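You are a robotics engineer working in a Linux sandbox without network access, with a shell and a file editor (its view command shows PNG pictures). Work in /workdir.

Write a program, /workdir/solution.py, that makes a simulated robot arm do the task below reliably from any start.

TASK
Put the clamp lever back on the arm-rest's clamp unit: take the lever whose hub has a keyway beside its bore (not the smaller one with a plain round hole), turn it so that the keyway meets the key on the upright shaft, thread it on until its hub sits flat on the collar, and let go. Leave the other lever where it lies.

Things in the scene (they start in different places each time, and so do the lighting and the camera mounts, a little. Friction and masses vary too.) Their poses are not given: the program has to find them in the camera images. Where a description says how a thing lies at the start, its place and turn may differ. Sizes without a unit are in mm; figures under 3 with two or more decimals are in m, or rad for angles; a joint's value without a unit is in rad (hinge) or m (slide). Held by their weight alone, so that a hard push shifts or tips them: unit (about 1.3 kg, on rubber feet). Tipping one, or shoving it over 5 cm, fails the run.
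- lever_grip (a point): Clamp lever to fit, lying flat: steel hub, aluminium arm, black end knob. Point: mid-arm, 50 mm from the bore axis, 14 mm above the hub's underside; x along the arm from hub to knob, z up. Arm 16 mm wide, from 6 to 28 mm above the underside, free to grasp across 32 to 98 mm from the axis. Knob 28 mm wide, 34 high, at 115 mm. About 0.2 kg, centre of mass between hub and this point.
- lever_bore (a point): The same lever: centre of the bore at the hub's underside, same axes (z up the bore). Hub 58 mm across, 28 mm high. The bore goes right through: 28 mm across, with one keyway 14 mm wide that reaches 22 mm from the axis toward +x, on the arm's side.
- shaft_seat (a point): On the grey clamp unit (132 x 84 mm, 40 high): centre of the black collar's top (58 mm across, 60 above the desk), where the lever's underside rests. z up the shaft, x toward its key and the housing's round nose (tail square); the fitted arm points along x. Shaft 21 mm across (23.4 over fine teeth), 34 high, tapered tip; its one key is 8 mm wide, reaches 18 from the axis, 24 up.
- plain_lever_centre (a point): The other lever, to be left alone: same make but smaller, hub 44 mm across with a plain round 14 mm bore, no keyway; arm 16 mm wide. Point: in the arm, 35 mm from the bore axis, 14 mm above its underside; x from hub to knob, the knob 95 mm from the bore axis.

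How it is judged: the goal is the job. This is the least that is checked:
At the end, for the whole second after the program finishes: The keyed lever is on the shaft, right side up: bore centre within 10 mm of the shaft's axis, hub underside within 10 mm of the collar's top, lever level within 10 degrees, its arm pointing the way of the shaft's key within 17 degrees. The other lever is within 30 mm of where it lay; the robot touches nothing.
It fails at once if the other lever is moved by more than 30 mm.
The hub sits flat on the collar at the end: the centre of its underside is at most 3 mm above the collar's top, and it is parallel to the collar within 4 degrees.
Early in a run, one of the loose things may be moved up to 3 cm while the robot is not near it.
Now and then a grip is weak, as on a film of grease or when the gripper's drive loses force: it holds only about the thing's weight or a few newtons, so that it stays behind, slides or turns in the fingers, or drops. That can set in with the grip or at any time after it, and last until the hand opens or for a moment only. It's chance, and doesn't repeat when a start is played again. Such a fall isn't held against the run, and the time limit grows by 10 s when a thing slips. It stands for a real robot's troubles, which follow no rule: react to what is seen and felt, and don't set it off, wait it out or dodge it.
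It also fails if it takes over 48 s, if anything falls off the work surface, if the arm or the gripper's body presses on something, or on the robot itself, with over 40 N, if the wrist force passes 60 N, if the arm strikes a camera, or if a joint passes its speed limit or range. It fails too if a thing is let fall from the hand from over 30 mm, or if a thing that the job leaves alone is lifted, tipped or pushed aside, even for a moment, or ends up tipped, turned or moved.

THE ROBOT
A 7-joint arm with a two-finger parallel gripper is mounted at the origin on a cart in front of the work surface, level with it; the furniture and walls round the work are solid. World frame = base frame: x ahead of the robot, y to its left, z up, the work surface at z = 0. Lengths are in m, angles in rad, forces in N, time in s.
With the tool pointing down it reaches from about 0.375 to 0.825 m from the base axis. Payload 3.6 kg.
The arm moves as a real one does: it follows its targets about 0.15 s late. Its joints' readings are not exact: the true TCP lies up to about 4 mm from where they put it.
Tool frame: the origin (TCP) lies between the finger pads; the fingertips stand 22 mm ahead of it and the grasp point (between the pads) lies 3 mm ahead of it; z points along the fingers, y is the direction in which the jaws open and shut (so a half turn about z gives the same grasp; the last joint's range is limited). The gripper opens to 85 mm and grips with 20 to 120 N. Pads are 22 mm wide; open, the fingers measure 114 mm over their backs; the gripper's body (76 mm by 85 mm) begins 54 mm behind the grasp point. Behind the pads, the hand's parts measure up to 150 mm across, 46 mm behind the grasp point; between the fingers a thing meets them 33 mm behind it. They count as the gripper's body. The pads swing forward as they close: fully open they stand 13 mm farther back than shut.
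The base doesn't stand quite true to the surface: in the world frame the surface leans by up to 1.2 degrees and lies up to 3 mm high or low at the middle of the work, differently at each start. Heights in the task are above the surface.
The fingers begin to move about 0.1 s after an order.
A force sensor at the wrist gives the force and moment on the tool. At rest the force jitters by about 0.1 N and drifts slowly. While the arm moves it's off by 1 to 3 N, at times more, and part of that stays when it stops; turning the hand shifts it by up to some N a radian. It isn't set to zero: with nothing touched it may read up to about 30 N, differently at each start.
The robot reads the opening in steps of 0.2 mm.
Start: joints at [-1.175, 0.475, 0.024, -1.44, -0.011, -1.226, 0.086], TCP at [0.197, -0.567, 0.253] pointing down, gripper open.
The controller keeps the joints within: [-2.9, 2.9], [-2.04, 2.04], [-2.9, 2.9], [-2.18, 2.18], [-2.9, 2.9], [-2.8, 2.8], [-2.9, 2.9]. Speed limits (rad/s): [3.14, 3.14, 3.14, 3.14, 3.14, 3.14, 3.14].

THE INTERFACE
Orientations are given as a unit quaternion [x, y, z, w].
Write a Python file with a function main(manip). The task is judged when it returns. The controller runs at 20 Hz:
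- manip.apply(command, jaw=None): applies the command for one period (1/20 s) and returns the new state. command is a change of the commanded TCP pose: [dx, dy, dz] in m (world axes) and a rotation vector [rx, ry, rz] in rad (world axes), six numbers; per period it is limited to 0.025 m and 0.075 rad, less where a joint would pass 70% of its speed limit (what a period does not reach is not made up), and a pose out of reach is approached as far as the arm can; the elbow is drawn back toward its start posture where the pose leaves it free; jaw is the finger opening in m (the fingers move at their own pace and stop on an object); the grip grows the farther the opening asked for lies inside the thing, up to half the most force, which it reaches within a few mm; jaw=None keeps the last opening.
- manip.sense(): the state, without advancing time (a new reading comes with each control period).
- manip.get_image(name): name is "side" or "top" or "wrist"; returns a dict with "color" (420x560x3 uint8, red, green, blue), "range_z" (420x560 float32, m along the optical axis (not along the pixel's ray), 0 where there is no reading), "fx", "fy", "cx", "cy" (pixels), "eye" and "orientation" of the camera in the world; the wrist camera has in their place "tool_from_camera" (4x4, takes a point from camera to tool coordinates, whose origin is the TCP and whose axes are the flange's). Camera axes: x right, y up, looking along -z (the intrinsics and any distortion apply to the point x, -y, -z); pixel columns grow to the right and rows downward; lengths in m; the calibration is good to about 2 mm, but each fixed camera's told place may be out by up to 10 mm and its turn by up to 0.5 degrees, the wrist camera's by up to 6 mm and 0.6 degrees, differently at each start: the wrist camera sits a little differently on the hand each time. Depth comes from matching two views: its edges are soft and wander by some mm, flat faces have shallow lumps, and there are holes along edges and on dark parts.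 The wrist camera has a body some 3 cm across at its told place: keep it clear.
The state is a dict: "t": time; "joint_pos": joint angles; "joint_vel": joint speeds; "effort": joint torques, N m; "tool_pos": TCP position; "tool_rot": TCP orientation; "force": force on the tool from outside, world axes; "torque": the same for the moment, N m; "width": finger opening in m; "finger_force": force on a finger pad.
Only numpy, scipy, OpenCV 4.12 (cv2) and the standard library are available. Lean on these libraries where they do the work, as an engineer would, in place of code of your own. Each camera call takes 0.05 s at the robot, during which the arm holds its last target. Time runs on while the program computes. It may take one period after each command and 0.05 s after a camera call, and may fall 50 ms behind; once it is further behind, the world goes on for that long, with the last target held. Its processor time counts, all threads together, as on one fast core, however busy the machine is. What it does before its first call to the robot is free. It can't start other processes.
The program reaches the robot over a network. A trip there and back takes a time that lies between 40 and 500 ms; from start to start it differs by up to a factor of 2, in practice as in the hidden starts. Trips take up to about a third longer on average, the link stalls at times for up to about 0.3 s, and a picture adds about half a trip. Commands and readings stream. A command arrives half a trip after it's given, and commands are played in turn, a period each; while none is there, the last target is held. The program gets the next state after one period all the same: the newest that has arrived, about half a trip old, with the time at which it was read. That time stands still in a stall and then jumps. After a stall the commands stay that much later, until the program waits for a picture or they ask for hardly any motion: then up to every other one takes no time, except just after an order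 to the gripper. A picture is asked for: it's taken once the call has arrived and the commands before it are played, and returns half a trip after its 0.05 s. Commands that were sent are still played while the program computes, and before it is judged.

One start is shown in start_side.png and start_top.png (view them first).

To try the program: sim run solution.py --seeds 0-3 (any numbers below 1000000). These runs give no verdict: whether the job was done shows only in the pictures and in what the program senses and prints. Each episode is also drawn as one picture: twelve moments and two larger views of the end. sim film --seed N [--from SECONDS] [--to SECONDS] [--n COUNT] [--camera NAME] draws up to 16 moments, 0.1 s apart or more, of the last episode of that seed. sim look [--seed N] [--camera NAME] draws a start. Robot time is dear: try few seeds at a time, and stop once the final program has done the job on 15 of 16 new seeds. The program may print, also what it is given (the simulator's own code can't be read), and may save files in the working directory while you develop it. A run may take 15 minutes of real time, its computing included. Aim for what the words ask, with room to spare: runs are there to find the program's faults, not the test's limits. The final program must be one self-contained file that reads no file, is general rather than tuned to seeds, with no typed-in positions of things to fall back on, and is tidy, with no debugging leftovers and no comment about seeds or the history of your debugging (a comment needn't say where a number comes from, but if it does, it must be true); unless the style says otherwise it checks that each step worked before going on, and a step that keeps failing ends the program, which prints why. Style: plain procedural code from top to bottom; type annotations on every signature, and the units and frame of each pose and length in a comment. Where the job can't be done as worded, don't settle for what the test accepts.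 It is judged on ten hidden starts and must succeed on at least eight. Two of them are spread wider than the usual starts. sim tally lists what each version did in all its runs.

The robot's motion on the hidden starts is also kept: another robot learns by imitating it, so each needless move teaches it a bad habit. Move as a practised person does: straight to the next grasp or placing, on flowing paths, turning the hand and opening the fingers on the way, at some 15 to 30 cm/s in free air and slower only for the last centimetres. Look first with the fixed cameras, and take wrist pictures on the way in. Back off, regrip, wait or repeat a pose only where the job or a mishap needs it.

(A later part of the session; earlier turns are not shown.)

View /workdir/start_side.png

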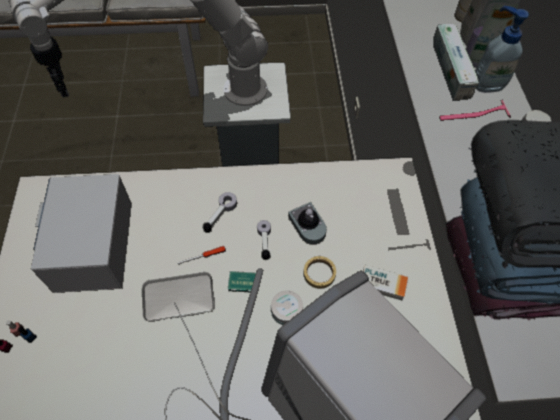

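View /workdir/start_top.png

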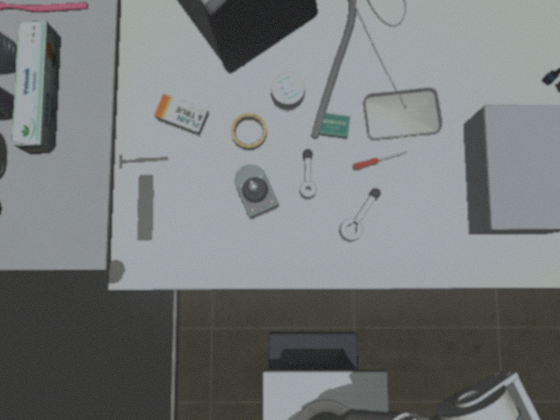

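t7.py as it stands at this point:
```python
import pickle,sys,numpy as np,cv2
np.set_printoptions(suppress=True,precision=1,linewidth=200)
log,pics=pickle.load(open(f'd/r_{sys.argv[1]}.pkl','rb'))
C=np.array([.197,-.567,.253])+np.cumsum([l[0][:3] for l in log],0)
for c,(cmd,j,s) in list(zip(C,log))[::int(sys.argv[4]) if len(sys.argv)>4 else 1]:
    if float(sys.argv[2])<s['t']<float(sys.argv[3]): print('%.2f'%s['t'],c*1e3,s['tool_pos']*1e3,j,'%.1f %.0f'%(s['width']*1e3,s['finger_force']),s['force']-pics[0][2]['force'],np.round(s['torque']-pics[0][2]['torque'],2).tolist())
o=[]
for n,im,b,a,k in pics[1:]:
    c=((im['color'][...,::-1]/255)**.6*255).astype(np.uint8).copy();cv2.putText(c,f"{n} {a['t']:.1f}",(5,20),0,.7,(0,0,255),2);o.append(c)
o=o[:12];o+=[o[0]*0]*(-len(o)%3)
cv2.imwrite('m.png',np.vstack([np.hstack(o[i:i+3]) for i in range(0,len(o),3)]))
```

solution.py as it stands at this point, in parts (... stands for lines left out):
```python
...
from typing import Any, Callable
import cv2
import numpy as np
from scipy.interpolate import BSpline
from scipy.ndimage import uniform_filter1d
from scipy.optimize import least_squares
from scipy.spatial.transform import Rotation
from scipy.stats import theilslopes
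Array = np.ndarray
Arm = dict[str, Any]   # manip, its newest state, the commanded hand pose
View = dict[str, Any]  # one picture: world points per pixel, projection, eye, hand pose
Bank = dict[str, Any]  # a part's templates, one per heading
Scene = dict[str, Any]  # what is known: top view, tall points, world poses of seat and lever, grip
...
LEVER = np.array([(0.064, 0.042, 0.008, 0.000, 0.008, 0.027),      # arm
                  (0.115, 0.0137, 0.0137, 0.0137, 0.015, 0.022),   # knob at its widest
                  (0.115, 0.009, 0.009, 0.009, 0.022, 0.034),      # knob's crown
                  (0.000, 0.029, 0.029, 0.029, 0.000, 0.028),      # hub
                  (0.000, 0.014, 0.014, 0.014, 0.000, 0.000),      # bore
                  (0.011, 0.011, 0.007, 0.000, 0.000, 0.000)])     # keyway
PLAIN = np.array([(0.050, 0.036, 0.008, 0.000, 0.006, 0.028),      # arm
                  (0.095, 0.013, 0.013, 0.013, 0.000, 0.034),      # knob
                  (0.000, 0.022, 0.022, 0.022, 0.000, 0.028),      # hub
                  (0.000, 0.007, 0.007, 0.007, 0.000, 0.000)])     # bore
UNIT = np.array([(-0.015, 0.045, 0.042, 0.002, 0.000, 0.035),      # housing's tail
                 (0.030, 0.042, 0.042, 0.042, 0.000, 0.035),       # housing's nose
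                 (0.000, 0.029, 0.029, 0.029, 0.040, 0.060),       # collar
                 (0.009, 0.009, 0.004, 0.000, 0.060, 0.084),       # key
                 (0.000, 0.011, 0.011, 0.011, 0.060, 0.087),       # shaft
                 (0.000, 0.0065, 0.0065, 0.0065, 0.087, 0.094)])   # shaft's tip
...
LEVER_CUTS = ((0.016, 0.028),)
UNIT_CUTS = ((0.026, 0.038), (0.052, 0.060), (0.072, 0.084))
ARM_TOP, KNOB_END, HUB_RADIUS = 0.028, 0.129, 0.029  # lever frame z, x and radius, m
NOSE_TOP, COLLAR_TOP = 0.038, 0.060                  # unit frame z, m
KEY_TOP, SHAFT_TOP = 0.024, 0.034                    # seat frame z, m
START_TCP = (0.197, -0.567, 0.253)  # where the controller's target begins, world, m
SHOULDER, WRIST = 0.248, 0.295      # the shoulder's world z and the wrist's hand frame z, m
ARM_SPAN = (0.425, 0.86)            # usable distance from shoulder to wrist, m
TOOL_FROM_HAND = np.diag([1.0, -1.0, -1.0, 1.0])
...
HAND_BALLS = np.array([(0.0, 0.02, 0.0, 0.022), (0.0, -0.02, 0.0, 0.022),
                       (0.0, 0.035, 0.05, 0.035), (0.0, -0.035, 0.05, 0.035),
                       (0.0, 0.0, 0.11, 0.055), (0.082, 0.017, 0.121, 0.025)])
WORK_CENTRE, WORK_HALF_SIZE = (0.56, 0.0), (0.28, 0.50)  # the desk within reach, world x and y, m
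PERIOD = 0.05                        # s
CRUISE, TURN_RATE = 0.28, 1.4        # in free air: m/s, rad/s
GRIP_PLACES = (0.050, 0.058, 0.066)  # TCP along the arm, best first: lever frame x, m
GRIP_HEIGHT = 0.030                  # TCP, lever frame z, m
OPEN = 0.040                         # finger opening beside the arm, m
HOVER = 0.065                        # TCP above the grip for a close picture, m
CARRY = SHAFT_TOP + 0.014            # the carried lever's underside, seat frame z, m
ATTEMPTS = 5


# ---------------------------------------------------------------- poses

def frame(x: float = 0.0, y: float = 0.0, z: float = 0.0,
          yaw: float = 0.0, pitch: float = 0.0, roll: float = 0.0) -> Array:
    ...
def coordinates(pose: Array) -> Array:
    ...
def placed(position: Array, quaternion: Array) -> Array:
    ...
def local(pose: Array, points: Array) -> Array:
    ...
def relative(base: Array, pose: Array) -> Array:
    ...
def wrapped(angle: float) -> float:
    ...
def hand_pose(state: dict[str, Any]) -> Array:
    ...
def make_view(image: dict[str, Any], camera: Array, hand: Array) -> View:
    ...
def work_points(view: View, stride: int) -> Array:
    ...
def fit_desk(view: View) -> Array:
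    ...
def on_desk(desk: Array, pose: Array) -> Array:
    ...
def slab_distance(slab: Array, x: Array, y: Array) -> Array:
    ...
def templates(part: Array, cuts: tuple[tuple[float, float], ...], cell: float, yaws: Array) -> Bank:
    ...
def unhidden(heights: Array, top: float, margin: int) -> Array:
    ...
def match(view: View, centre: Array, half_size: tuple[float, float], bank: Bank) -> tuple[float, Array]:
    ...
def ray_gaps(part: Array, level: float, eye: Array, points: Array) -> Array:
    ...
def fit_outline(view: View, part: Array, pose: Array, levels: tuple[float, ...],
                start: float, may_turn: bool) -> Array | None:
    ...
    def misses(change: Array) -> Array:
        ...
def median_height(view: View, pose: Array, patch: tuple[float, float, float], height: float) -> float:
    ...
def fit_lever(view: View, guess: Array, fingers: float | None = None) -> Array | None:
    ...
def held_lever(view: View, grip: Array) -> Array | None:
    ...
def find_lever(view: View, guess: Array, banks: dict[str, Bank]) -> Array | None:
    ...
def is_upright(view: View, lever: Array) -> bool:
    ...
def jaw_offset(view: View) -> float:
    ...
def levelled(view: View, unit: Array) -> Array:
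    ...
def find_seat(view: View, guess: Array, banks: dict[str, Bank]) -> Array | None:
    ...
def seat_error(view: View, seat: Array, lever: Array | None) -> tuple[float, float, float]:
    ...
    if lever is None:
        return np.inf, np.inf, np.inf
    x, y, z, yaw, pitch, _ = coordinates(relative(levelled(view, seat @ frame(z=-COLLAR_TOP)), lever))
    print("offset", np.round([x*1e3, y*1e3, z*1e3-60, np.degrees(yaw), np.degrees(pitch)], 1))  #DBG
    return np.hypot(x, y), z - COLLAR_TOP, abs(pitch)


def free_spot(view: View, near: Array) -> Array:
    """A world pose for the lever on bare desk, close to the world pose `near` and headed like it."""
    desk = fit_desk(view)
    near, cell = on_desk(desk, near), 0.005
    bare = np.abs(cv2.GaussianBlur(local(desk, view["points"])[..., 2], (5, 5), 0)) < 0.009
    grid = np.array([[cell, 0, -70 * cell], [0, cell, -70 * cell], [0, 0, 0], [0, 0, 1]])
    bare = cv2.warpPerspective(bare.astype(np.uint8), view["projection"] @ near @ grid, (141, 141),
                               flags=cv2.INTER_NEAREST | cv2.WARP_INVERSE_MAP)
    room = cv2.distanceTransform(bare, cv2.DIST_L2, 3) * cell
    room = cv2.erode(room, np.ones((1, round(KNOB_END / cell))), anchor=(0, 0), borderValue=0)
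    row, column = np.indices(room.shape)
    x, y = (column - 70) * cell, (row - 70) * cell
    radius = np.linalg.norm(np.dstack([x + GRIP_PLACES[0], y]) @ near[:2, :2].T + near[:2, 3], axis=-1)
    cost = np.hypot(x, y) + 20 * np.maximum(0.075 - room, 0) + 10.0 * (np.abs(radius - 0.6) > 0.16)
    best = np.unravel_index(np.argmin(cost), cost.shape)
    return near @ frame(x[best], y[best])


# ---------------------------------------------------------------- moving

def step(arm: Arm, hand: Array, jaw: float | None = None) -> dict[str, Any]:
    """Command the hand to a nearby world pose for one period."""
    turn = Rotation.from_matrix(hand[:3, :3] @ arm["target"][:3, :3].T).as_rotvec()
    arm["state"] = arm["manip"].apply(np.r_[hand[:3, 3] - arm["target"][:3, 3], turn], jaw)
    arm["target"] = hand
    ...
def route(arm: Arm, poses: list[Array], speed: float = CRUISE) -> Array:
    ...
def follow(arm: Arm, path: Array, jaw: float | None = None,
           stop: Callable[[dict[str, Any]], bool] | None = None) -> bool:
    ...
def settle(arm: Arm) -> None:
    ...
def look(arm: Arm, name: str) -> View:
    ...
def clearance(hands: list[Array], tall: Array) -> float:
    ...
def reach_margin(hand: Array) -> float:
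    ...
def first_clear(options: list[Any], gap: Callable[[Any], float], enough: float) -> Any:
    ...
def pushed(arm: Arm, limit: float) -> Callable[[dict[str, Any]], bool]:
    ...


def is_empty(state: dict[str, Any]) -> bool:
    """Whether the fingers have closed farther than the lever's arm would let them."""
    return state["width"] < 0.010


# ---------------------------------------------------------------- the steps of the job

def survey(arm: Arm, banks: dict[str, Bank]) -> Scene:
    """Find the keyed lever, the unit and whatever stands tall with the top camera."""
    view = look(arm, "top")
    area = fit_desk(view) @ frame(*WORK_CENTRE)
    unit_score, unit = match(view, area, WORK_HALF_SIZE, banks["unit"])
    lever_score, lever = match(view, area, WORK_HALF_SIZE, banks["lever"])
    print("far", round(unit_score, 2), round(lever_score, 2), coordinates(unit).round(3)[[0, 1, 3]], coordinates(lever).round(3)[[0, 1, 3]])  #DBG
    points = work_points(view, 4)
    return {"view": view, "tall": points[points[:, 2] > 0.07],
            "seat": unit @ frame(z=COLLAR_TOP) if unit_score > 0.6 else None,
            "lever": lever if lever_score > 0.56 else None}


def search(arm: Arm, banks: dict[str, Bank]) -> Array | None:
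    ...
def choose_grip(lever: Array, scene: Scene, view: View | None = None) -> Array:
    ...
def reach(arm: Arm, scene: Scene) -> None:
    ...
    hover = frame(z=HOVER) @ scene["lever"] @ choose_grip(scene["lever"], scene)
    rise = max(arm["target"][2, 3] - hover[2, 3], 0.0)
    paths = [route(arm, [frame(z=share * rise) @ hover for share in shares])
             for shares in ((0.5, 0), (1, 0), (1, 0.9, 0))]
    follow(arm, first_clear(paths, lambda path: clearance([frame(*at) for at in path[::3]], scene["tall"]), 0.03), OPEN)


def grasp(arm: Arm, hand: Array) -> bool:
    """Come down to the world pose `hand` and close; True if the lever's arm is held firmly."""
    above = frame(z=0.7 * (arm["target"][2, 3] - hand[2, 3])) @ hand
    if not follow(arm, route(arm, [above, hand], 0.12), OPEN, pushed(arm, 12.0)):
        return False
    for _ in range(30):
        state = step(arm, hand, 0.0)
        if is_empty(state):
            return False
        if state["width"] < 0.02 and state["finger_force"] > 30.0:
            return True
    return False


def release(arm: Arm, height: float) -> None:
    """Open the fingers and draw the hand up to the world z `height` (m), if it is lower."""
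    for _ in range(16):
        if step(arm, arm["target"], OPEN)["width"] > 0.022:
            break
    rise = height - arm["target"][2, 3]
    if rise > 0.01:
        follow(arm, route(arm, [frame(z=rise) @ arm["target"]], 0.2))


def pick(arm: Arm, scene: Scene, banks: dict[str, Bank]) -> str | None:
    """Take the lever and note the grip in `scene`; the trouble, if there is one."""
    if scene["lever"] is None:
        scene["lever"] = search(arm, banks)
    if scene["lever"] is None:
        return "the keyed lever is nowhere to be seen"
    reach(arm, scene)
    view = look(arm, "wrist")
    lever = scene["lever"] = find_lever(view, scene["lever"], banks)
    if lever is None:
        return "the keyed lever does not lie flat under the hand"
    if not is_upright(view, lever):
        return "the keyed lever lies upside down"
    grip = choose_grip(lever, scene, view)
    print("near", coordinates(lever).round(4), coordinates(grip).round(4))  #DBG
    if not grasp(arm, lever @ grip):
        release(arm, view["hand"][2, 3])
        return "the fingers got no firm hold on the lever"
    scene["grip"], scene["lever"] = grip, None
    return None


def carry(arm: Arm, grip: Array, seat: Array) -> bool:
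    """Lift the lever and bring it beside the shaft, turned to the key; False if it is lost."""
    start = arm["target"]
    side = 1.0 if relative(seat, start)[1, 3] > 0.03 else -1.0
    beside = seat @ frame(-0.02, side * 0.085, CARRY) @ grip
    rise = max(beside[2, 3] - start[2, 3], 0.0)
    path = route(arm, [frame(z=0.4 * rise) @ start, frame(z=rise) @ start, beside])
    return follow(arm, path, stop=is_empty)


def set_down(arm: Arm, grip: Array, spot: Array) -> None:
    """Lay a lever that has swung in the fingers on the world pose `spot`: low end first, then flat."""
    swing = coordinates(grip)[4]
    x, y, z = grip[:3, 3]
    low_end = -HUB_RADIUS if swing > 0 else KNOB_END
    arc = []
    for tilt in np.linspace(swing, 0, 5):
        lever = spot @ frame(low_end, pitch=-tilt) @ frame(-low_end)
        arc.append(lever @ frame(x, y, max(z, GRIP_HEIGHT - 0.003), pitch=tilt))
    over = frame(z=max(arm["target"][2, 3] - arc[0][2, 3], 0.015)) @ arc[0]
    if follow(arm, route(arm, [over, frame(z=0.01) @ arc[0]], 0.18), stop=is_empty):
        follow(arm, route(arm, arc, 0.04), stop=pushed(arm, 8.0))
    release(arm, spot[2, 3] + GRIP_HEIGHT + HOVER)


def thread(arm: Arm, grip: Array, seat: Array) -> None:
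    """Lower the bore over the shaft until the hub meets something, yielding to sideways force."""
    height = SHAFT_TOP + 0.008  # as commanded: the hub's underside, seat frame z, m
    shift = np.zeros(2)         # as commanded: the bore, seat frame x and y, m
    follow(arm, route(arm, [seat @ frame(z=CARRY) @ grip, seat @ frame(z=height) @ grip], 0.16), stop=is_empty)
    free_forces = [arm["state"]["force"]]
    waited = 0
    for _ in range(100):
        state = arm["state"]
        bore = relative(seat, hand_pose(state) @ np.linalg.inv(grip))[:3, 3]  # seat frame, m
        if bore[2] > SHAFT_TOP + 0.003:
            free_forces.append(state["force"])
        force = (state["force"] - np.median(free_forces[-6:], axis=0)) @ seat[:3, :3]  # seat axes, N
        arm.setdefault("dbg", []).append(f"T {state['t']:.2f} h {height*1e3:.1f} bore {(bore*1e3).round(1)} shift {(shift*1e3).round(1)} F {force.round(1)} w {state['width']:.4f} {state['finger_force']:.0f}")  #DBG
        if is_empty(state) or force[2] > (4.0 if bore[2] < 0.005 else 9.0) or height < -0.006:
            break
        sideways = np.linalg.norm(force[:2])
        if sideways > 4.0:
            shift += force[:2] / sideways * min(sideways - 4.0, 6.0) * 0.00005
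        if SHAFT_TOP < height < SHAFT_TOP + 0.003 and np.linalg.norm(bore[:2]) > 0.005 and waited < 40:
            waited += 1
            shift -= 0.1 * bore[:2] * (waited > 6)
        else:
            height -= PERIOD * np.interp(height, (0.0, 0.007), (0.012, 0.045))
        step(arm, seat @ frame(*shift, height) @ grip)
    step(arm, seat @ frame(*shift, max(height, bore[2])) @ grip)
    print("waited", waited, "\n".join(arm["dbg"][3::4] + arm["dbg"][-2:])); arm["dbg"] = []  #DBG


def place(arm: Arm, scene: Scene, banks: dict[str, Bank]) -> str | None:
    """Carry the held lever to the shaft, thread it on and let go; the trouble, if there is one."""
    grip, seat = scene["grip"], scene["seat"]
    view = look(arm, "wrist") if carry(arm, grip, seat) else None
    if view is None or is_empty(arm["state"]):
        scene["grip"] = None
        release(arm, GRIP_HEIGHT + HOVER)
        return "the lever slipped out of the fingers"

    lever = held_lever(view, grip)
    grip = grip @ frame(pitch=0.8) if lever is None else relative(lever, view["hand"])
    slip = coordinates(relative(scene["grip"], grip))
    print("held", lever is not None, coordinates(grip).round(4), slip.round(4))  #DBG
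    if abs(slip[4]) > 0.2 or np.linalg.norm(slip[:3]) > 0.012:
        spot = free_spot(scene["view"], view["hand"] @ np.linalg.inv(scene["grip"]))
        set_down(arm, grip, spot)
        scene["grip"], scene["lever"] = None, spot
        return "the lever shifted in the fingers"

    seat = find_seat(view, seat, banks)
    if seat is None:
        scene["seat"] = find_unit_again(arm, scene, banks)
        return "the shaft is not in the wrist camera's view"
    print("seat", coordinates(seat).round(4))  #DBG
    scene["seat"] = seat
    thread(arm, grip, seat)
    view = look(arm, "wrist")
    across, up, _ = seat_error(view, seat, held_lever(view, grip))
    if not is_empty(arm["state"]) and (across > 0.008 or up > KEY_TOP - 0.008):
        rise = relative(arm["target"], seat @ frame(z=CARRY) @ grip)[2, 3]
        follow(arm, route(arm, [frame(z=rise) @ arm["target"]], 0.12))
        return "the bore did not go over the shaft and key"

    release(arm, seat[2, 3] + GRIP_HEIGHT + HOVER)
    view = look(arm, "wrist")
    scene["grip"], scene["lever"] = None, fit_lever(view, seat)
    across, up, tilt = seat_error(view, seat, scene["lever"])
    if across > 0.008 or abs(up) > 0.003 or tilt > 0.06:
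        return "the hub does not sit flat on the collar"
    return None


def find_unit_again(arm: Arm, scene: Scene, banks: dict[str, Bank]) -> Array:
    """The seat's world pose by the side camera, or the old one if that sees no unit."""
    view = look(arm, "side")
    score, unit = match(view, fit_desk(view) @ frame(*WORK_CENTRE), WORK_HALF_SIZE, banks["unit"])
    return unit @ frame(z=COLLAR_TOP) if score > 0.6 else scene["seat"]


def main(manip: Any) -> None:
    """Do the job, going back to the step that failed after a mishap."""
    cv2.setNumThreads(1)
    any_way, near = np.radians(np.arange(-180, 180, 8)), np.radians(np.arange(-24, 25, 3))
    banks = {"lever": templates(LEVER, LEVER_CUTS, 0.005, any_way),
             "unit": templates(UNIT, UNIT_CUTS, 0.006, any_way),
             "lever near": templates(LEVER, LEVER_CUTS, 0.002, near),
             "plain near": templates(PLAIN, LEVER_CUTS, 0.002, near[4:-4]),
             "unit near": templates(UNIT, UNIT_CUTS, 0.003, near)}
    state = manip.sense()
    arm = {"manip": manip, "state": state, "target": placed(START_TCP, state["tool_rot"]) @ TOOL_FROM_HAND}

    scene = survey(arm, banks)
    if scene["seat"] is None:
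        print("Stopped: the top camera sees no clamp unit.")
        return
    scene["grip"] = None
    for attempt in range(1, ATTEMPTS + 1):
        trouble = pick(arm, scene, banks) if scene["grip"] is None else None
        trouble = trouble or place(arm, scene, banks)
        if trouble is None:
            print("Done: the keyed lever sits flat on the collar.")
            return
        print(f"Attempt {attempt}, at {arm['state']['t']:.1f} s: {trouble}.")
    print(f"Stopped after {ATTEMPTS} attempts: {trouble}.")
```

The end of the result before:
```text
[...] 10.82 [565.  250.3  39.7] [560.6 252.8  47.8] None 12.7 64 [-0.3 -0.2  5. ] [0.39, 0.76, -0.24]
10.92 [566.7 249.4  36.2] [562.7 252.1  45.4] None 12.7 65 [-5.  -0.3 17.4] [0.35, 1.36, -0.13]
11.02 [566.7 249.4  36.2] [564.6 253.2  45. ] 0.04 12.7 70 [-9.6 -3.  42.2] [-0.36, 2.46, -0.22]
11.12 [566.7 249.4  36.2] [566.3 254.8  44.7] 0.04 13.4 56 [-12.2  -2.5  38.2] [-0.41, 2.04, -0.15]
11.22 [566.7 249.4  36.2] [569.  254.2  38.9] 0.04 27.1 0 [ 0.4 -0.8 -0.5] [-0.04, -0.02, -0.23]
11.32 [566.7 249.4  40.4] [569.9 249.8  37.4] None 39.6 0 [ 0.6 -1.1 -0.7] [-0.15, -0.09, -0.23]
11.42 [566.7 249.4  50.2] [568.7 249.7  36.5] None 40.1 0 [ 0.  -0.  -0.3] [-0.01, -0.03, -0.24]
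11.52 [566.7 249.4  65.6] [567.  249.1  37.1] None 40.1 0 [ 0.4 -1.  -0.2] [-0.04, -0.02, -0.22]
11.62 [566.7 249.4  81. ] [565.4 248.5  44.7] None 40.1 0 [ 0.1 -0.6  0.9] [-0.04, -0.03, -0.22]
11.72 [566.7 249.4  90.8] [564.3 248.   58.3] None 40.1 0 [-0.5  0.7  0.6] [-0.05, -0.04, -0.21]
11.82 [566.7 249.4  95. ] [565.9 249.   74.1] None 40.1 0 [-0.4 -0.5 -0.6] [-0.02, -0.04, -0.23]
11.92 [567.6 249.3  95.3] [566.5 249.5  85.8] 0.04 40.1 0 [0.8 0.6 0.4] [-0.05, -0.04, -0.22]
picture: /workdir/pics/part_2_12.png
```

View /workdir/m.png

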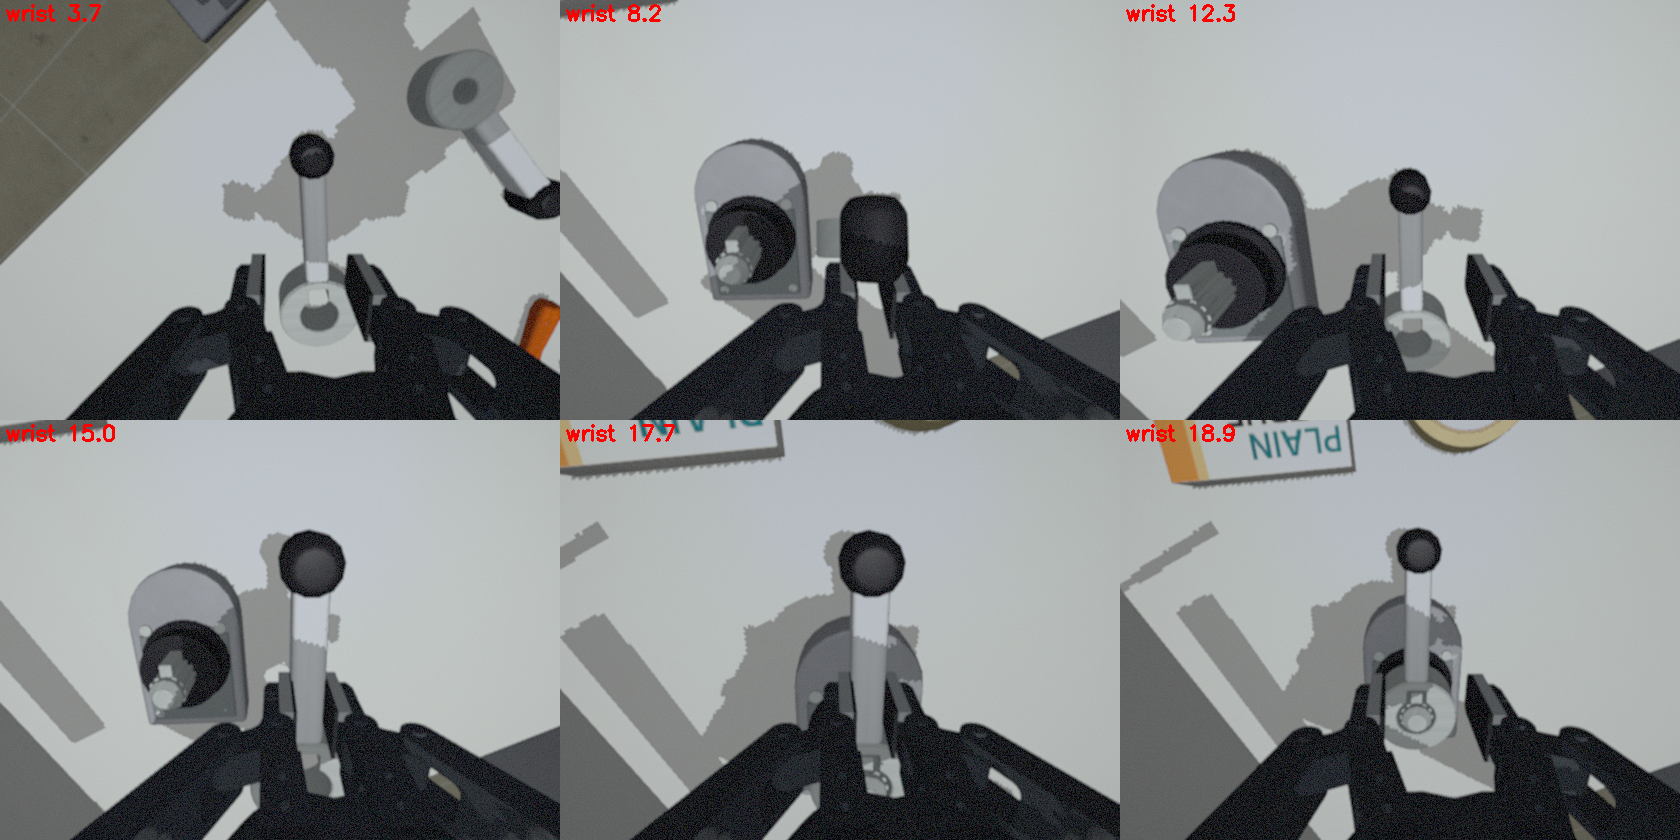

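```bash
cd /workdir; python3 t7.py 0.3619_0.1009 6.95 7.45; cat > t8.py <<'E'
import pickle,glob,numpy as np
for f in sorted(glob.glob('d/r_*')):
    log,pics=pickle.load(open(f,'rb'))
    i=next(k for k,l in enumerate(log) if l[1]==0.0);j=next((k for k,l in enumerate(log) if k>i and l[1]),len(log))
    w=np.array([l[2]['width'] for l in log[i:j]])*1e3;F=np.array([l[2]['finger_force'] for l in log[i:j]]);k=np.argmax(w<20)
    print(f[4:-4],[(round(a,1),round(b)) for a,b in zip(w[k-1:k+4].tolist(),F[k-1:k+4].tolist())],'later',w[k+3:].min().round(1),w[k+3:].max().round(1),F[k+3:].min().round(),F[k+3:].max().round())
E
python3 t8.py
```

```text
6.97 [560.1 144.8 138.3] [551.7  97.  138.7] None 14.4 63 [ 2.8  1.3 -2.1] [-0.02, -0.17, -0.75]
7.03 [562.2 155.3 138.4] [553.8 107.4 138.9] None 14.4 63 [ 1.9 -0.6 -2. ] [-0.03, -0.16, -0.73]
7.08 [564.3 165.7 138.5] [555.7 117.8 139.2] None 14.4 60 [ 3.8 -0.5 -0.6] [-0.1, -0.11, -0.68]
7.12 [566.4 176.2 138.7] [557.  128.1 139.4] None 15.3 22 [-0.  -0.5 -0.3] [-0.11, -0.06, -0.68]
7.17 [568.5 186.6 138.7] [558.5 138.4 139.4] None 15.5 16 [-2.  -1.3 -0.6] [-0.12, 0.01, -0.65]
7.22 [570.6 197.1 138.8] [561.5 149.3 139.2] None 13.6 63 [-1.6  0.5 -8.4] [0.58, -1.02, -0.6]
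7.28 [572.7 207.5 138.9] [564.  159.9 139.7] None 13.1 58 [-0.7 -1.6 -1.7] [-0.12, -0.0, -0.59]
7.33 [574.8 217.9 139. ] [564.6 169.8 139.7] None 13.1 59 [ 1.4 -3.2 -1.7] [-0.09, -0.05, -0.55]
7.38 [576.9 228.4 139. ] [567.  180.3 139.8] None 13.1 59 [ 0.9 -1.1 -0.4] [-0.08, -0.11, -0.53]
7.42 [579.  238.8 139.1] [569.4 190.9 139.9] None 13.1 59 [ 3.  -2.9  1.7] [-0.09, -0.1, -0.5]
0.3619_0.1009 [(25.4, 0), (18.0, 0), (14.4, 63), (14.4, 64), (14.4, 64)] later 12.7 15.5 16.0 65.0
0.3690_0.0739 [(21.6, 0), (14.6, 54), (14.6, 63), (14.6, 63), (14.6, 63)] later 14.6 14.6 61.0 63.0
0.3760_0.0801 [(20.6, 0), (14.4, 62), (14.4, 63), (14.4, 63), (14.4, 63)] later 14.4 14.4 62.0 63.0
0.3782_0.0709 [(20.6, 0), (14.8, 61), (14.8, 62), (14.8, 62), (14.8, 62)] later 14.8 14.8 61.0 62.0
0.3839_0.0689 [(21.6, 0), (14.8, 52), (14.6, 61), (14.6, 61), (14.6, 61)] later 14.6 14.6 60.0 62.0
0.3900_0.0829 [(24.2, 0), (16.7, 1), (14.4, 64), (14.4, 63), (14.4, 63)] later 14.4 14.4 62.0 64.0
0.3913_0.1186 [(21.6, 0), (14.6, 49), (14.4, 62), (14.4, 62), (14.4, 62)] later 14.4 14.4 62.0 63.0
0.4096_0.0781 [(24.2, 0), (16.7, 1), (14.6, 61), (14.6, 62), (14.6, 62)] later 14.6 14.6 60.0 62.0
0.4216_0.0992 [(21.6, 0), (14.8, 52), (14.6, 63), (14.6, 63), (14.6, 62)] later 14.6 14.6 61.0 62.0
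```

```bash
cd /workdir; python3 - <<'E'
s=open('src.py').read()
def rep(a,b):
    global s
    assert s.count(a)==1,a
    s=s.replace(a,b)
def block(a,b,new):
    global s
    i=s.index(a);j=s.index(b,i);s=s[:i]+new+s[j:]
block('def free_spot','# ---------------------------------------------------------------- moving','''def free_spot(view: View, lever: Array, near: Array) -> Array:
    """A world pose on the desk close to the world pose `near`, with bare desk along its x axis.

    `view` is the first top view and `lever` the world pose at which the keyed lever lay in it.
    """
    desk, cell = fit_desk(view), 0.005
    x, y, _ = np.moveaxis(local(lever, view["points"]), -1, 0)
    bare = np.abs(cv2.GaussianBlur(local(desk, view["points"])[..., 2], (5, 5), 0)) < 0.009
    bare |= np.min([slab_distance(slab, x, y) for slab in LEVER], axis=0) < 0.012
    axis = np.arange(-80, 81) * cell
    x, y = np.meshgrid(axis, axis)
    grid = np.array([[cell, 0, axis[0]], [0, cell, axis[0]], [0, 0, 0], [0, 0, 1]])
    behind, ahead = round(0.06 / cell), round(0.14 / cell)
    spots = []
    for turn in (0.0, -0.5, 0.5, -1.0, 1.0):
        centre = on_desk(desk, near) @ frame(yaw=turn)
        room = cv2.warpPerspective(bare.astype(np.uint8), view["projection"] @ centre @ grid, x.shape,
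                                   flags=cv2.INTER_NEAREST | cv2.WARP_INVERSE_MAP)
        room = cv2.erode(cv2.distanceTransform(room, cv2.DIST_L2, 3) * cell, np.ones((1, behind + ahead)),
                         anchor=(behind, 0), borderValue=0)
        radius = np.linalg.norm(np.dstack([x + 0.04, y]) @ centre[:2, :2].T + centre[:2, 3], axis=-1)
        cost = np.hypot(x, y) + 0.08 * abs(turn) + 20 * np.maximum(0.065 - room, 0) + 10.0 * (np.abs(radius - 0.61) > 0.15)
        best = np.unravel_index(np.argmin(cost), cost.shape)
        spots.append((cost[best], centre @ frame(x[best], y[best])))
    return min(spots, key=lambda spot: spot[0])[1]


''')
rep('''# ---------------------------------------------------------------- the steps''','''def is_firm(state: dict[str, Any]) -> bool:
    """Whether the fingers press fully on something as wide as the lever's arm."""
    return 0.010 < state["width"] < 0.019 and state["finger_force"] > 45.0


def slipping(arm: Arm) -> Callable[[dict[str, Any]], bool]:
    """A test for the grip slackening or the opening changing from what it is now."""
    width = arm["state"]["width"]
    return lambda state: not is_firm(state) or abs(state["width"] - width) > 0.0007


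# ---------------------------------------------------------------- the steps''')
rep('''    return {"view": view, "tall": points[points[:, 2] > 0.07],''','''    return {"view": view, "first lever": lever, "tall": points[points[:, 2] > 0.07], "grip": None,''')
rep('''    scene["grip"] = None
    for attempt''','''    for attempt''')
block('def grasp(','def release(','''def open_fingers(arm: Arm) -> None:
    """Open the fingers until they are off the lever's arm."""
    for _ in range(16):
        if step(arm, arm["target"], OPEN)["width"] > 0.022:
            return


def close_fingers(arm: Arm) -> bool:
    """Close the fingers; True as soon as they hold the lever's arm firmly."""
    touching = 0
    for _ in range(30):
        state = step(arm, arm["target"], 0.0)
        touching += state["width"] < 0.019
        if is_firm(state) or is_empty(state) or touching > 8:
            break
    return is_firm(arm["state"])


def grasp(arm: Arm, hand: Array) -> bool:
    """Come down to the world pose `hand` and grip, a second time if the first grip is weak."""
    above = frame(z=0.7 * (arm["target"][2, 3] - hand[2, 3])) @ hand
    if not follow(arm, route(arm, [above, hand], 0.12), OPEN, pushed(arm, 12.0)):
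        arm["target"] = arm["target"].copy()
        step(arm, frame(z=0.02) @ arm["target"])
        return False
    if close_fingers(arm) or is_empty(arm["state"]):
        return is_firm(arm["state"])
    open_fingers(arm)
    return close_fingers(arm)


def rise_to(arm: Arm, height: float, speed: float = 0.2) -> None:
    """Draw the hand straight up to the world z `height` (m), if it is lower."""
    rise = height - arm["target"][2, 3]
    if rise > 0.005:
        follow(arm, route(arm, [frame(z=rise) @ arm["target"]], speed))


'''.replace('''        arm["target"] = arm["target"].copy()\n''',''))
block('def release(','def pick(','')
rep('''        release(arm, view["hand"][2, 3])
''','''        open_fingers(arm)
        rise_to(arm, view["hand"][2, 3])
''')
block('def carry(','def find_unit_again','''def carry(arm: Arm, grip: Array, seat: Array) -> bool:
    """Swing the lever up and over to beside the shaft, turned to the key; False if it slips."""
    start = arm["target"]
    side = 1.0 if relative(seat, start)[1, 3] > 0.03 else -1.0
    beside = seat @ frame(-0.02, side * 0.085, CARRY) @ grip
    way = beside[:3, 3] - start[:3, 3]
    rise, arch = max(way[2], 0.0), min(0.045, 0.15 * np.linalg.norm(way[:2]))
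    path = route(arm, [frame(z=0.4 * rise) @ start, frame(z=rise + arch) @ start, beside], arch=arch)
    return follow(arm, path, stop=slipping(arm))


def set_down(arm: Arm, scene: Scene) -> None:
    """Lay a lever that has slid or swung in the fingers on bare desk, and let go.

    It may hang hub down by its full length. The hand lowers it in a light grip while moving toward
    the knob, so that the hub trails on the desk and the lever folds flat, right side up.
    """
    spot = free_spot(scene["view"], scene["first lever"], arm["target"])
    print("spot", coordinates(spot).round(3))  #DBG
    away = np.linalg.norm((spot - arm["target"])[:2, 3])
    if np.linalg.norm((scene["seat"] - arm["target"])[:2, 3]) < 0.08:
        rise_to(arm, scene["seat"][2, 3] + SHAFT_TOP + HANG)
    elif away > 0.02:
        rise_to(arm, spot[2, 3] + HANG + 0.04)
    height = max(arm["target"][2, 3] - spot[2, 3], HANG)  # the TCP above the desk, m
    follow(arm, route(arm, [spot @ frame(z=height), spot @ frame(z=HANG)], 0.18), stop=is_empty)
    ahead, height = 0.0, HANG  # the TCP in the frame `spot`, m
    rest = step(arm, arm["target"])["force"][2]
    for _ in range(100):
        push = arm["state"]["force"][2] - rest
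        if is_empty(arm["state"]) or height < GRIP_HEIGHT + 0.002 or (height < 0.052 and push > 4.0):
            break
        drop = PERIOD * np.interp(height, (0.045, 0.06), (0.02, 0.05))
        ahead = min(ahead + drop * height / 0.11, 0.09)
        height -= drop * np.interp(push, (6.0, 15.0), (1.0, 0.0))
        step(arm, spot @ frame(ahead, 0, height), LIGHT)
    open_fingers(arm)
    rise_to(arm, spot[2, 3] + GRIP_HEIGHT + HOVER)
    scene["lever"] = spot @ frame(ahead - 0.07)


def check_hold(arm: Arm, scene: Scene, view: View) -> str | None:
    """Measure the grip in a wrist view and give up a bad one; the trouble, if there is one."""
    if is_empty(arm["state"]):
        scene["grip"] = None
        open_fingers(arm)
        rise_to(arm, GRIP_HEIGHT + HOVER)
        return "the lever slipped out of the fingers"
    lever = held_lever(view, scene["grip"])
    if lever is not None and is_firm(arm["state"]):
        grip = relative(lever, view["hand"])
        slip = coordinates(relative(scene["grip"], grip))
        print("held", coordinates(grip).round(4), slip.round(4))  #DBG
        if abs(slip[4]) < 0.2 and abs(grip[2, 3] - GRIP_HEIGHT) < 0.008 and 0.04 < grip[0, 3] < 0.078:
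            scene["grip"] = grip
            return None
    scene["grip"] = None
    set_down(arm, scene)
    return "the lever slid or swung in the fingers"


def thread(arm: Arm, grip: Array, seat: Array) -> bool:
    """Lower the bore over the shaft until the hub meets something; False if the lever slips first."""
    height = SHAFT_TOP + 0.008  # as commanded: the hub's underside, seat frame z, m
    shift = np.zeros(2)         # as commanded: the bore, seat frame x and y, m
    slips = slipping(arm)
    if not follow(arm, route(arm, [seat @ frame(z=CARRY) @ grip, seat @ frame(z=height) @ grip], 0.16), stop=slips):
        return False
    free_forces = [arm["state"]["force"]]
    waited = 0
    for _ in range(100):
        state = arm["state"]
        bore = relative(seat, hand_pose(state) @ np.linalg.inv(grip))[:3, 3]  # seat frame, m
        if bore[2] > SHAFT_TOP + 0.003:
            free_forces.append(state["force"])
        force = (state["force"] - np.median(free_forces[-6:], axis=0)) @ seat[:3, :3]  # seat axes, N
        arm.setdefault("dbg", []).append(f"T {state['t']:.2f} h {height*1e3:.1f} bore {(bore*1e3).round(1)} shift {(shift*1e3).round(1)} F {force.round(1)} w {state['width']:.4f} {state['finger_force']:.0f}")  #DBG
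        if is_empty(state) or force[2] > (4.0 if bore[2] < 0.005 else 9.0) or height < -0.007:
            break
        sideways = np.linalg.norm(force[:2])
        if sideways > 4.0:  # yield to the shaft
            shift += force[:2] / sideways * min(sideways - 4.0, 6.0) * 0.00005
        if SHAFT_TOP < height < SHAFT_TOP + 0.003 and np.linalg.norm(bore[:2]) > 0.005 and waited < 40:
            waited += 1  # the arm is not over the tip yet; if that lasts, steer it there
            shift -= 0.1 * bore[:2] * (waited > 6)
        else:
            height -= PERIOD * np.interp(height, (0.0, 0.007), (0.012, 0.045))
        step(arm, seat @ frame(*shift, height) @ grip)
    step(arm, seat @ frame(*shift, max(height, bore[2])) @ grip)
    print("waited", waited, "\\n".join(arm["dbg"][3::6] + arm["dbg"][-1:])); arm["dbg"] = []  #DBG
    return True


def place(arm: Arm, scene: Scene, banks: dict[str, Bank]) -> str | None:
    """Carry the held lever to the shaft, thread it on and let go; the trouble, if there is one."""
    arrived = carry(arm, scene["grip"], scene["seat"])
    view = look(arm, "wrist")
    trouble = check_hold(arm, scene, view)
    if trouble or not arrived:
        return trouble or "the grip faltered on the way"
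    seat = find_seat(view, scene["seat"], banks)
    if seat is None:
        scene["seat"] = find_unit_again(arm, scene, banks)
        return "the shaft is not in the wrist camera's view"
    print("seat", coordinates(seat).round(4))  #DBG
    scene["seat"] = seat

    if not thread(arm, scene["grip"], seat):
        return check_hold(arm, scene, look(arm, "wrist")) or "the grip faltered beside the shaft"
    view = look(arm, "wrist")
    across, up, _ = seat_error(view, seat, held_lever(view, scene["grip"]))
    if not is_empty(arm["state"]) and (across > 0.008 or up > KEY_TOP - 0.008):
        rise_to(arm, seat[2, 3] + CARRY + GRIP_HEIGHT, 0.12)
        return check_hold(arm, scene, look(arm, "wrist")) or "the bore did not go over the shaft and key"

    open_fingers(arm)
    rise_to(arm, seat[2, 3] + GRIP_HEIGHT + HOVER)
    view = look(arm, "wrist")
    scene["grip"], scene["lever"] = None, fit_lever(view, seat)
    across, up, tilt = seat_error(view, seat, scene["lever"])
    if across > 0.008 or abs(up) > 0.003 or tilt > 0.06:
        return "the hub does not sit flat on the collar"
    return None


''')
rep('''    path = route(arm, [frame(z=0.4 * rise) @ start, frame(z=rise + arch) @ start, beside], arch=arch)
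''','''    ends = route(arm, [beside])
    crest = frame(*ends[int(0.7 * len(ends))])
    crest[2, 3] = beside[2, 3] + arch
    path = route(arm, [frame(z=0.4 * rise) @ start, frame(z=rise + arch) @ start, crest, beside])
''')
rep('''HOVER = 0.065 ''','''LIGHT = 0.0145                       # finger opening asked for to hold the arm lightly, m
HANG = 0.135                         # the most that a slipped lever hangs below the TCP, m
HOVER = 0.065 ''')
rep("ATTEMPTS = 5","ATTEMPTS = 6")
open('src.py','w').write(s)
E
cat > wrap2.txt <<'E'

# dev only: emulate a weak grip by overriding the jaw order; plan chosen per start
_apply=Rec.apply
def apply(s,c,jaw=None):
    if not hasattr(s,'plan'):
        k='%.4f'%s.pics[0][1]['eye'][0];s.plan=PLANS.get(k,PLANS.get('*'));s.n=None;s.jaw=None;s.over=False;print('plan',k,s.plan)
    if jaw is not None:s.jaw=jaw
    if s.n is None and s.log and s.log[-1][2]['finger_force']>45:s.n=0
    if s.n is not None and not s.over and s.plan:
        s.n+=1;a,b,w=s.plan
        if s.jaw>0.02 or s.n>=a+b:s.over=True;jaw=s.jaw
        elif s.n>=a:jaw=w
    return _apply(s,c,jaw)
Rec.apply=apply
E
(cat src.py wrap.txt wrap2.txt; echo "PLANS={'0.3782':(25,3,.0165),'0.4096':(1,999,.0158),'0.3913':(20,12,.03*0+.019),'*':None}") > dev.py;  sim run dev.py --seeds 5,10,20
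```

```text
seed 5: ran (15.92 s, 0.2 s of it while the program computed)
  peaks (forces smoothed over 0.04 s; joint_speed as a share of its limit): {'wrist_N': 11.93, 'joint_speed': 0.25}
  printed:
    far 0.94 0.84 [ 0.496  0.346 -0.349] [ 0.48  -0.165 -0.209]
    plan 0.3782 (25, 3, 0.0165)
    near [ 0.5079 -0.1873 -0.0101 -0.1957  0.0009  0.0134] [0.05   0.0009 0.03   0.     0.     0.    ]
    Attempt 1, at 6.5 s: the lever slipped out of the fingers.
    search wrist 0.0 0.88 [ 0.495  0.005 -0.006 -0.349  0.005  0.013]
    near [ 0.4962  0.0048 -0.0073 -0.3758 -0.0023  0.0126] [0.05   0.0009 0.03   0.     0.     0.    ]
    held [ 0.0498  0.0012  0.0298 -0.     -0.0122  0.    ] [-0.0002  0.0003 -0.0002 -0.     -0.0122  0.    ]
    seat [ 0.5034  0.3439  0.0595 -0.3027  0.0034  0.0135]
    waited 0 T 12.11 h 35.2 bore [-0.6 -2.3 42.1] shift [0. 0.] F [0.6 0.4 0.5] w 0.0148 61
    T 12.40 h 21.8 bore [ 0.5  2.4 32.4] shift [0. 0.] F [-0.1 -0.3  0.5] w 0.0148 61
    T 12.71 h 8.3 bore [ 0.6  0.9 17.9] shift [0. 0.] F [-0.9 -0.3 -0.9] w 0.0148 61
    T 13.00 h -0.3 bore [0.2 0.5 5. ] shift [0. 0.] F [-1.  -0.9 -0.8] w 0.0148 61
    T 13.25 h -3.3 bore [0.3 0.5 0.3] shift [0. 0.] F [-0.6 -0.3  7.6] w 0.0148 62
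    offset [ 0.1  0.4  0.1 -0.3  0.2]
    offset [ 0.6  0.6  0.3 -0.4  0.3]
    Done: the keyed lever sits flat on the collar.
    LOG 0.3782_0.0709
seed 10: ran (19.73 s, 0.26 s of it while the program computed)
  peaks (forces smoothed over 0.04 s; joint_speed as a share of its limit): {'wrist_N': 10.63, 'joint_speed': 0.22}
  printed:
    far 0.94 0.74 [ 0.646  0.142 -0.489] [ 0.425 -0.05  -1.327]
    plan 0.4096 (1, 999, 0.0158)
    near [ 4.2850e-01 -5.3400e-02 -2.0000e-04 -1.3175e+00  8.4000e-03 -9.0000e-03] [ 0.05   -0.0042  0.03    0.      0.      0.    ]
    spot [ 0.498 -0.159 -0.005 -1.318  0.018 -0.011]
    Attempt 1, at 10.3 s: the lever slid or swung in the fingers.
    near [ 0.5096 -0.1859 -0.0019 -1.3164  0.0107 -0.0076] [ 0.05   -0.0042  0.03    0.      0.      0.    ]
    held [ 0.0514 -0.0043  0.0317 -0.     -0.0018  0.    ] [ 0.0014 -0.0001  0.0017 -0.     -0.0018  0.    ]
    seat [ 0.6382  0.1502  0.0591 -0.4841  0.0131  0.0026]
    waited 0 T 15.69 h 35.2 bore [-2.1 -1.2 42.3] shift [0. 0.] F [-0.9 -1.   0.7] w 0.0146 61
    T 15.99 h 21.8 bore [ 1.5  0.6 32.9] shift [0. 0.] F [-0.1 -0.6  0.4] w 0.0146 61
    T 16.29 h 8.3 bore [ 0.8  0.5 18.9] shift [0. 0.] F [ 0.1  0.4 -0.5] w 0.0146 61
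    T 16.59 h -0.3 bore [0.2 0.2 5.4] shift [0. 0.] F [ 0.   0.2 -0.1] w 0.0146 61
    T 16.89 h -3.9 bore [ 0.2  0.2 -1. ] shift [0. 0.] F [ 0.1 -0.3  1.7] w 0.0146 61
    T 16.94 h -4.5 bore [ 0.3  0.2 -1.3] shift [0. 0.] F [0.1 0.2 4.3] w 0.0146 62
    offset [ 0.2  0.1 -0.2  0.   0.3]
    offset [ 0.9  0.6 -0.3  0.3  0. ]
    Done: the keyed lever sits flat on the collar.
    LOG 0.4096_0.0781
seed 20: ran (19.74 s, 0.26 s of it while the program computed)
  peaks (forces smoothed over 0.04 s; joint_speed as a share of its limit): {'wrist_N': 10.47, 'joint_speed': 0.67}
  printed:
    far 0.95 0.75 [0.526 0.196 0.07 ] [ 0.52  -0.195  1.466]
    plan 0.3913 (20, 12, 0.019)
    near [ 0.5219 -0.1892  0.0056  1.5047  0.0142 -0.004 ] [ 0.05   -0.0003  0.03    0.      0.      0.    ]
    spot [ 0.549  0.014  0.008  0.625  0.003 -0.022]
    Attempt 1, at 7.0 s: the lever slid or swung in the fingers.
    near [ 0.5259 -0.0315  0.0045  0.2232 -0.0026 -0.0163] [ 0.05   -0.0005  0.03    0.      0.      0.    ]
    Attempt 2, at 11.1 s: the lever slipped out of the fingers.
    search wrist 0.0 0.73 [ 0.525 -0.03   0.005  0.209 -0.002 -0.014]
    near [ 0.5248 -0.0309  0.0049  0.2106 -0.0069 -0.0135] [ 0.05   -0.0004  0.03    0.      0.      0.    ]
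    held [ 0.0504 -0.0004  0.0318  0.     -0.0032 -0.    ] [ 0.0004 -0.      0.0018  0.     -0.0032 -0.    ]
    seat [ 0.5343  0.2048  0.0618  0.0274 -0.0057 -0.0132]
    waited 1 T 15.98 h 35.2 bore [-2.4 -4.4 43.9] shift [-0. -0.] F [0.4 0.3 0. ] w 0.0142 60
    T 16.28 h 24.0 bore [-0.8  3.2 36.1] shift [-0. -0.] F [-3.  -1.7  1.3] w 0.0142 60
    T 16.58 h 10.5 bore [-0.1  1.2 22.8] shift [-0. -0.] F [-3.7 -1.7  0.6] w 0.0142 60
    T 16.83 h 1.3 bore [ 0.   1.7 12.1] shift [-0.1 -0. ] F [-4.  -0.5 10. ] w 0.0142 61
    offset [ 2.8  0.1  1.1 -0.5 -3. ]
    offset [ 1.9 -0.5 -0.1 -0.4  0.3]
    Done: the keyed lever sits flat on the collar.
    LOG 0.3913_0.1186
seed 5 drawn, picture: /workdir/pics/film_20_5.png
seed 10 drawn, picture: /workdir/pics/film_20_10.png
seed 20 drawn, picture: /workdir/pics/film_20_20.png
3 run
```

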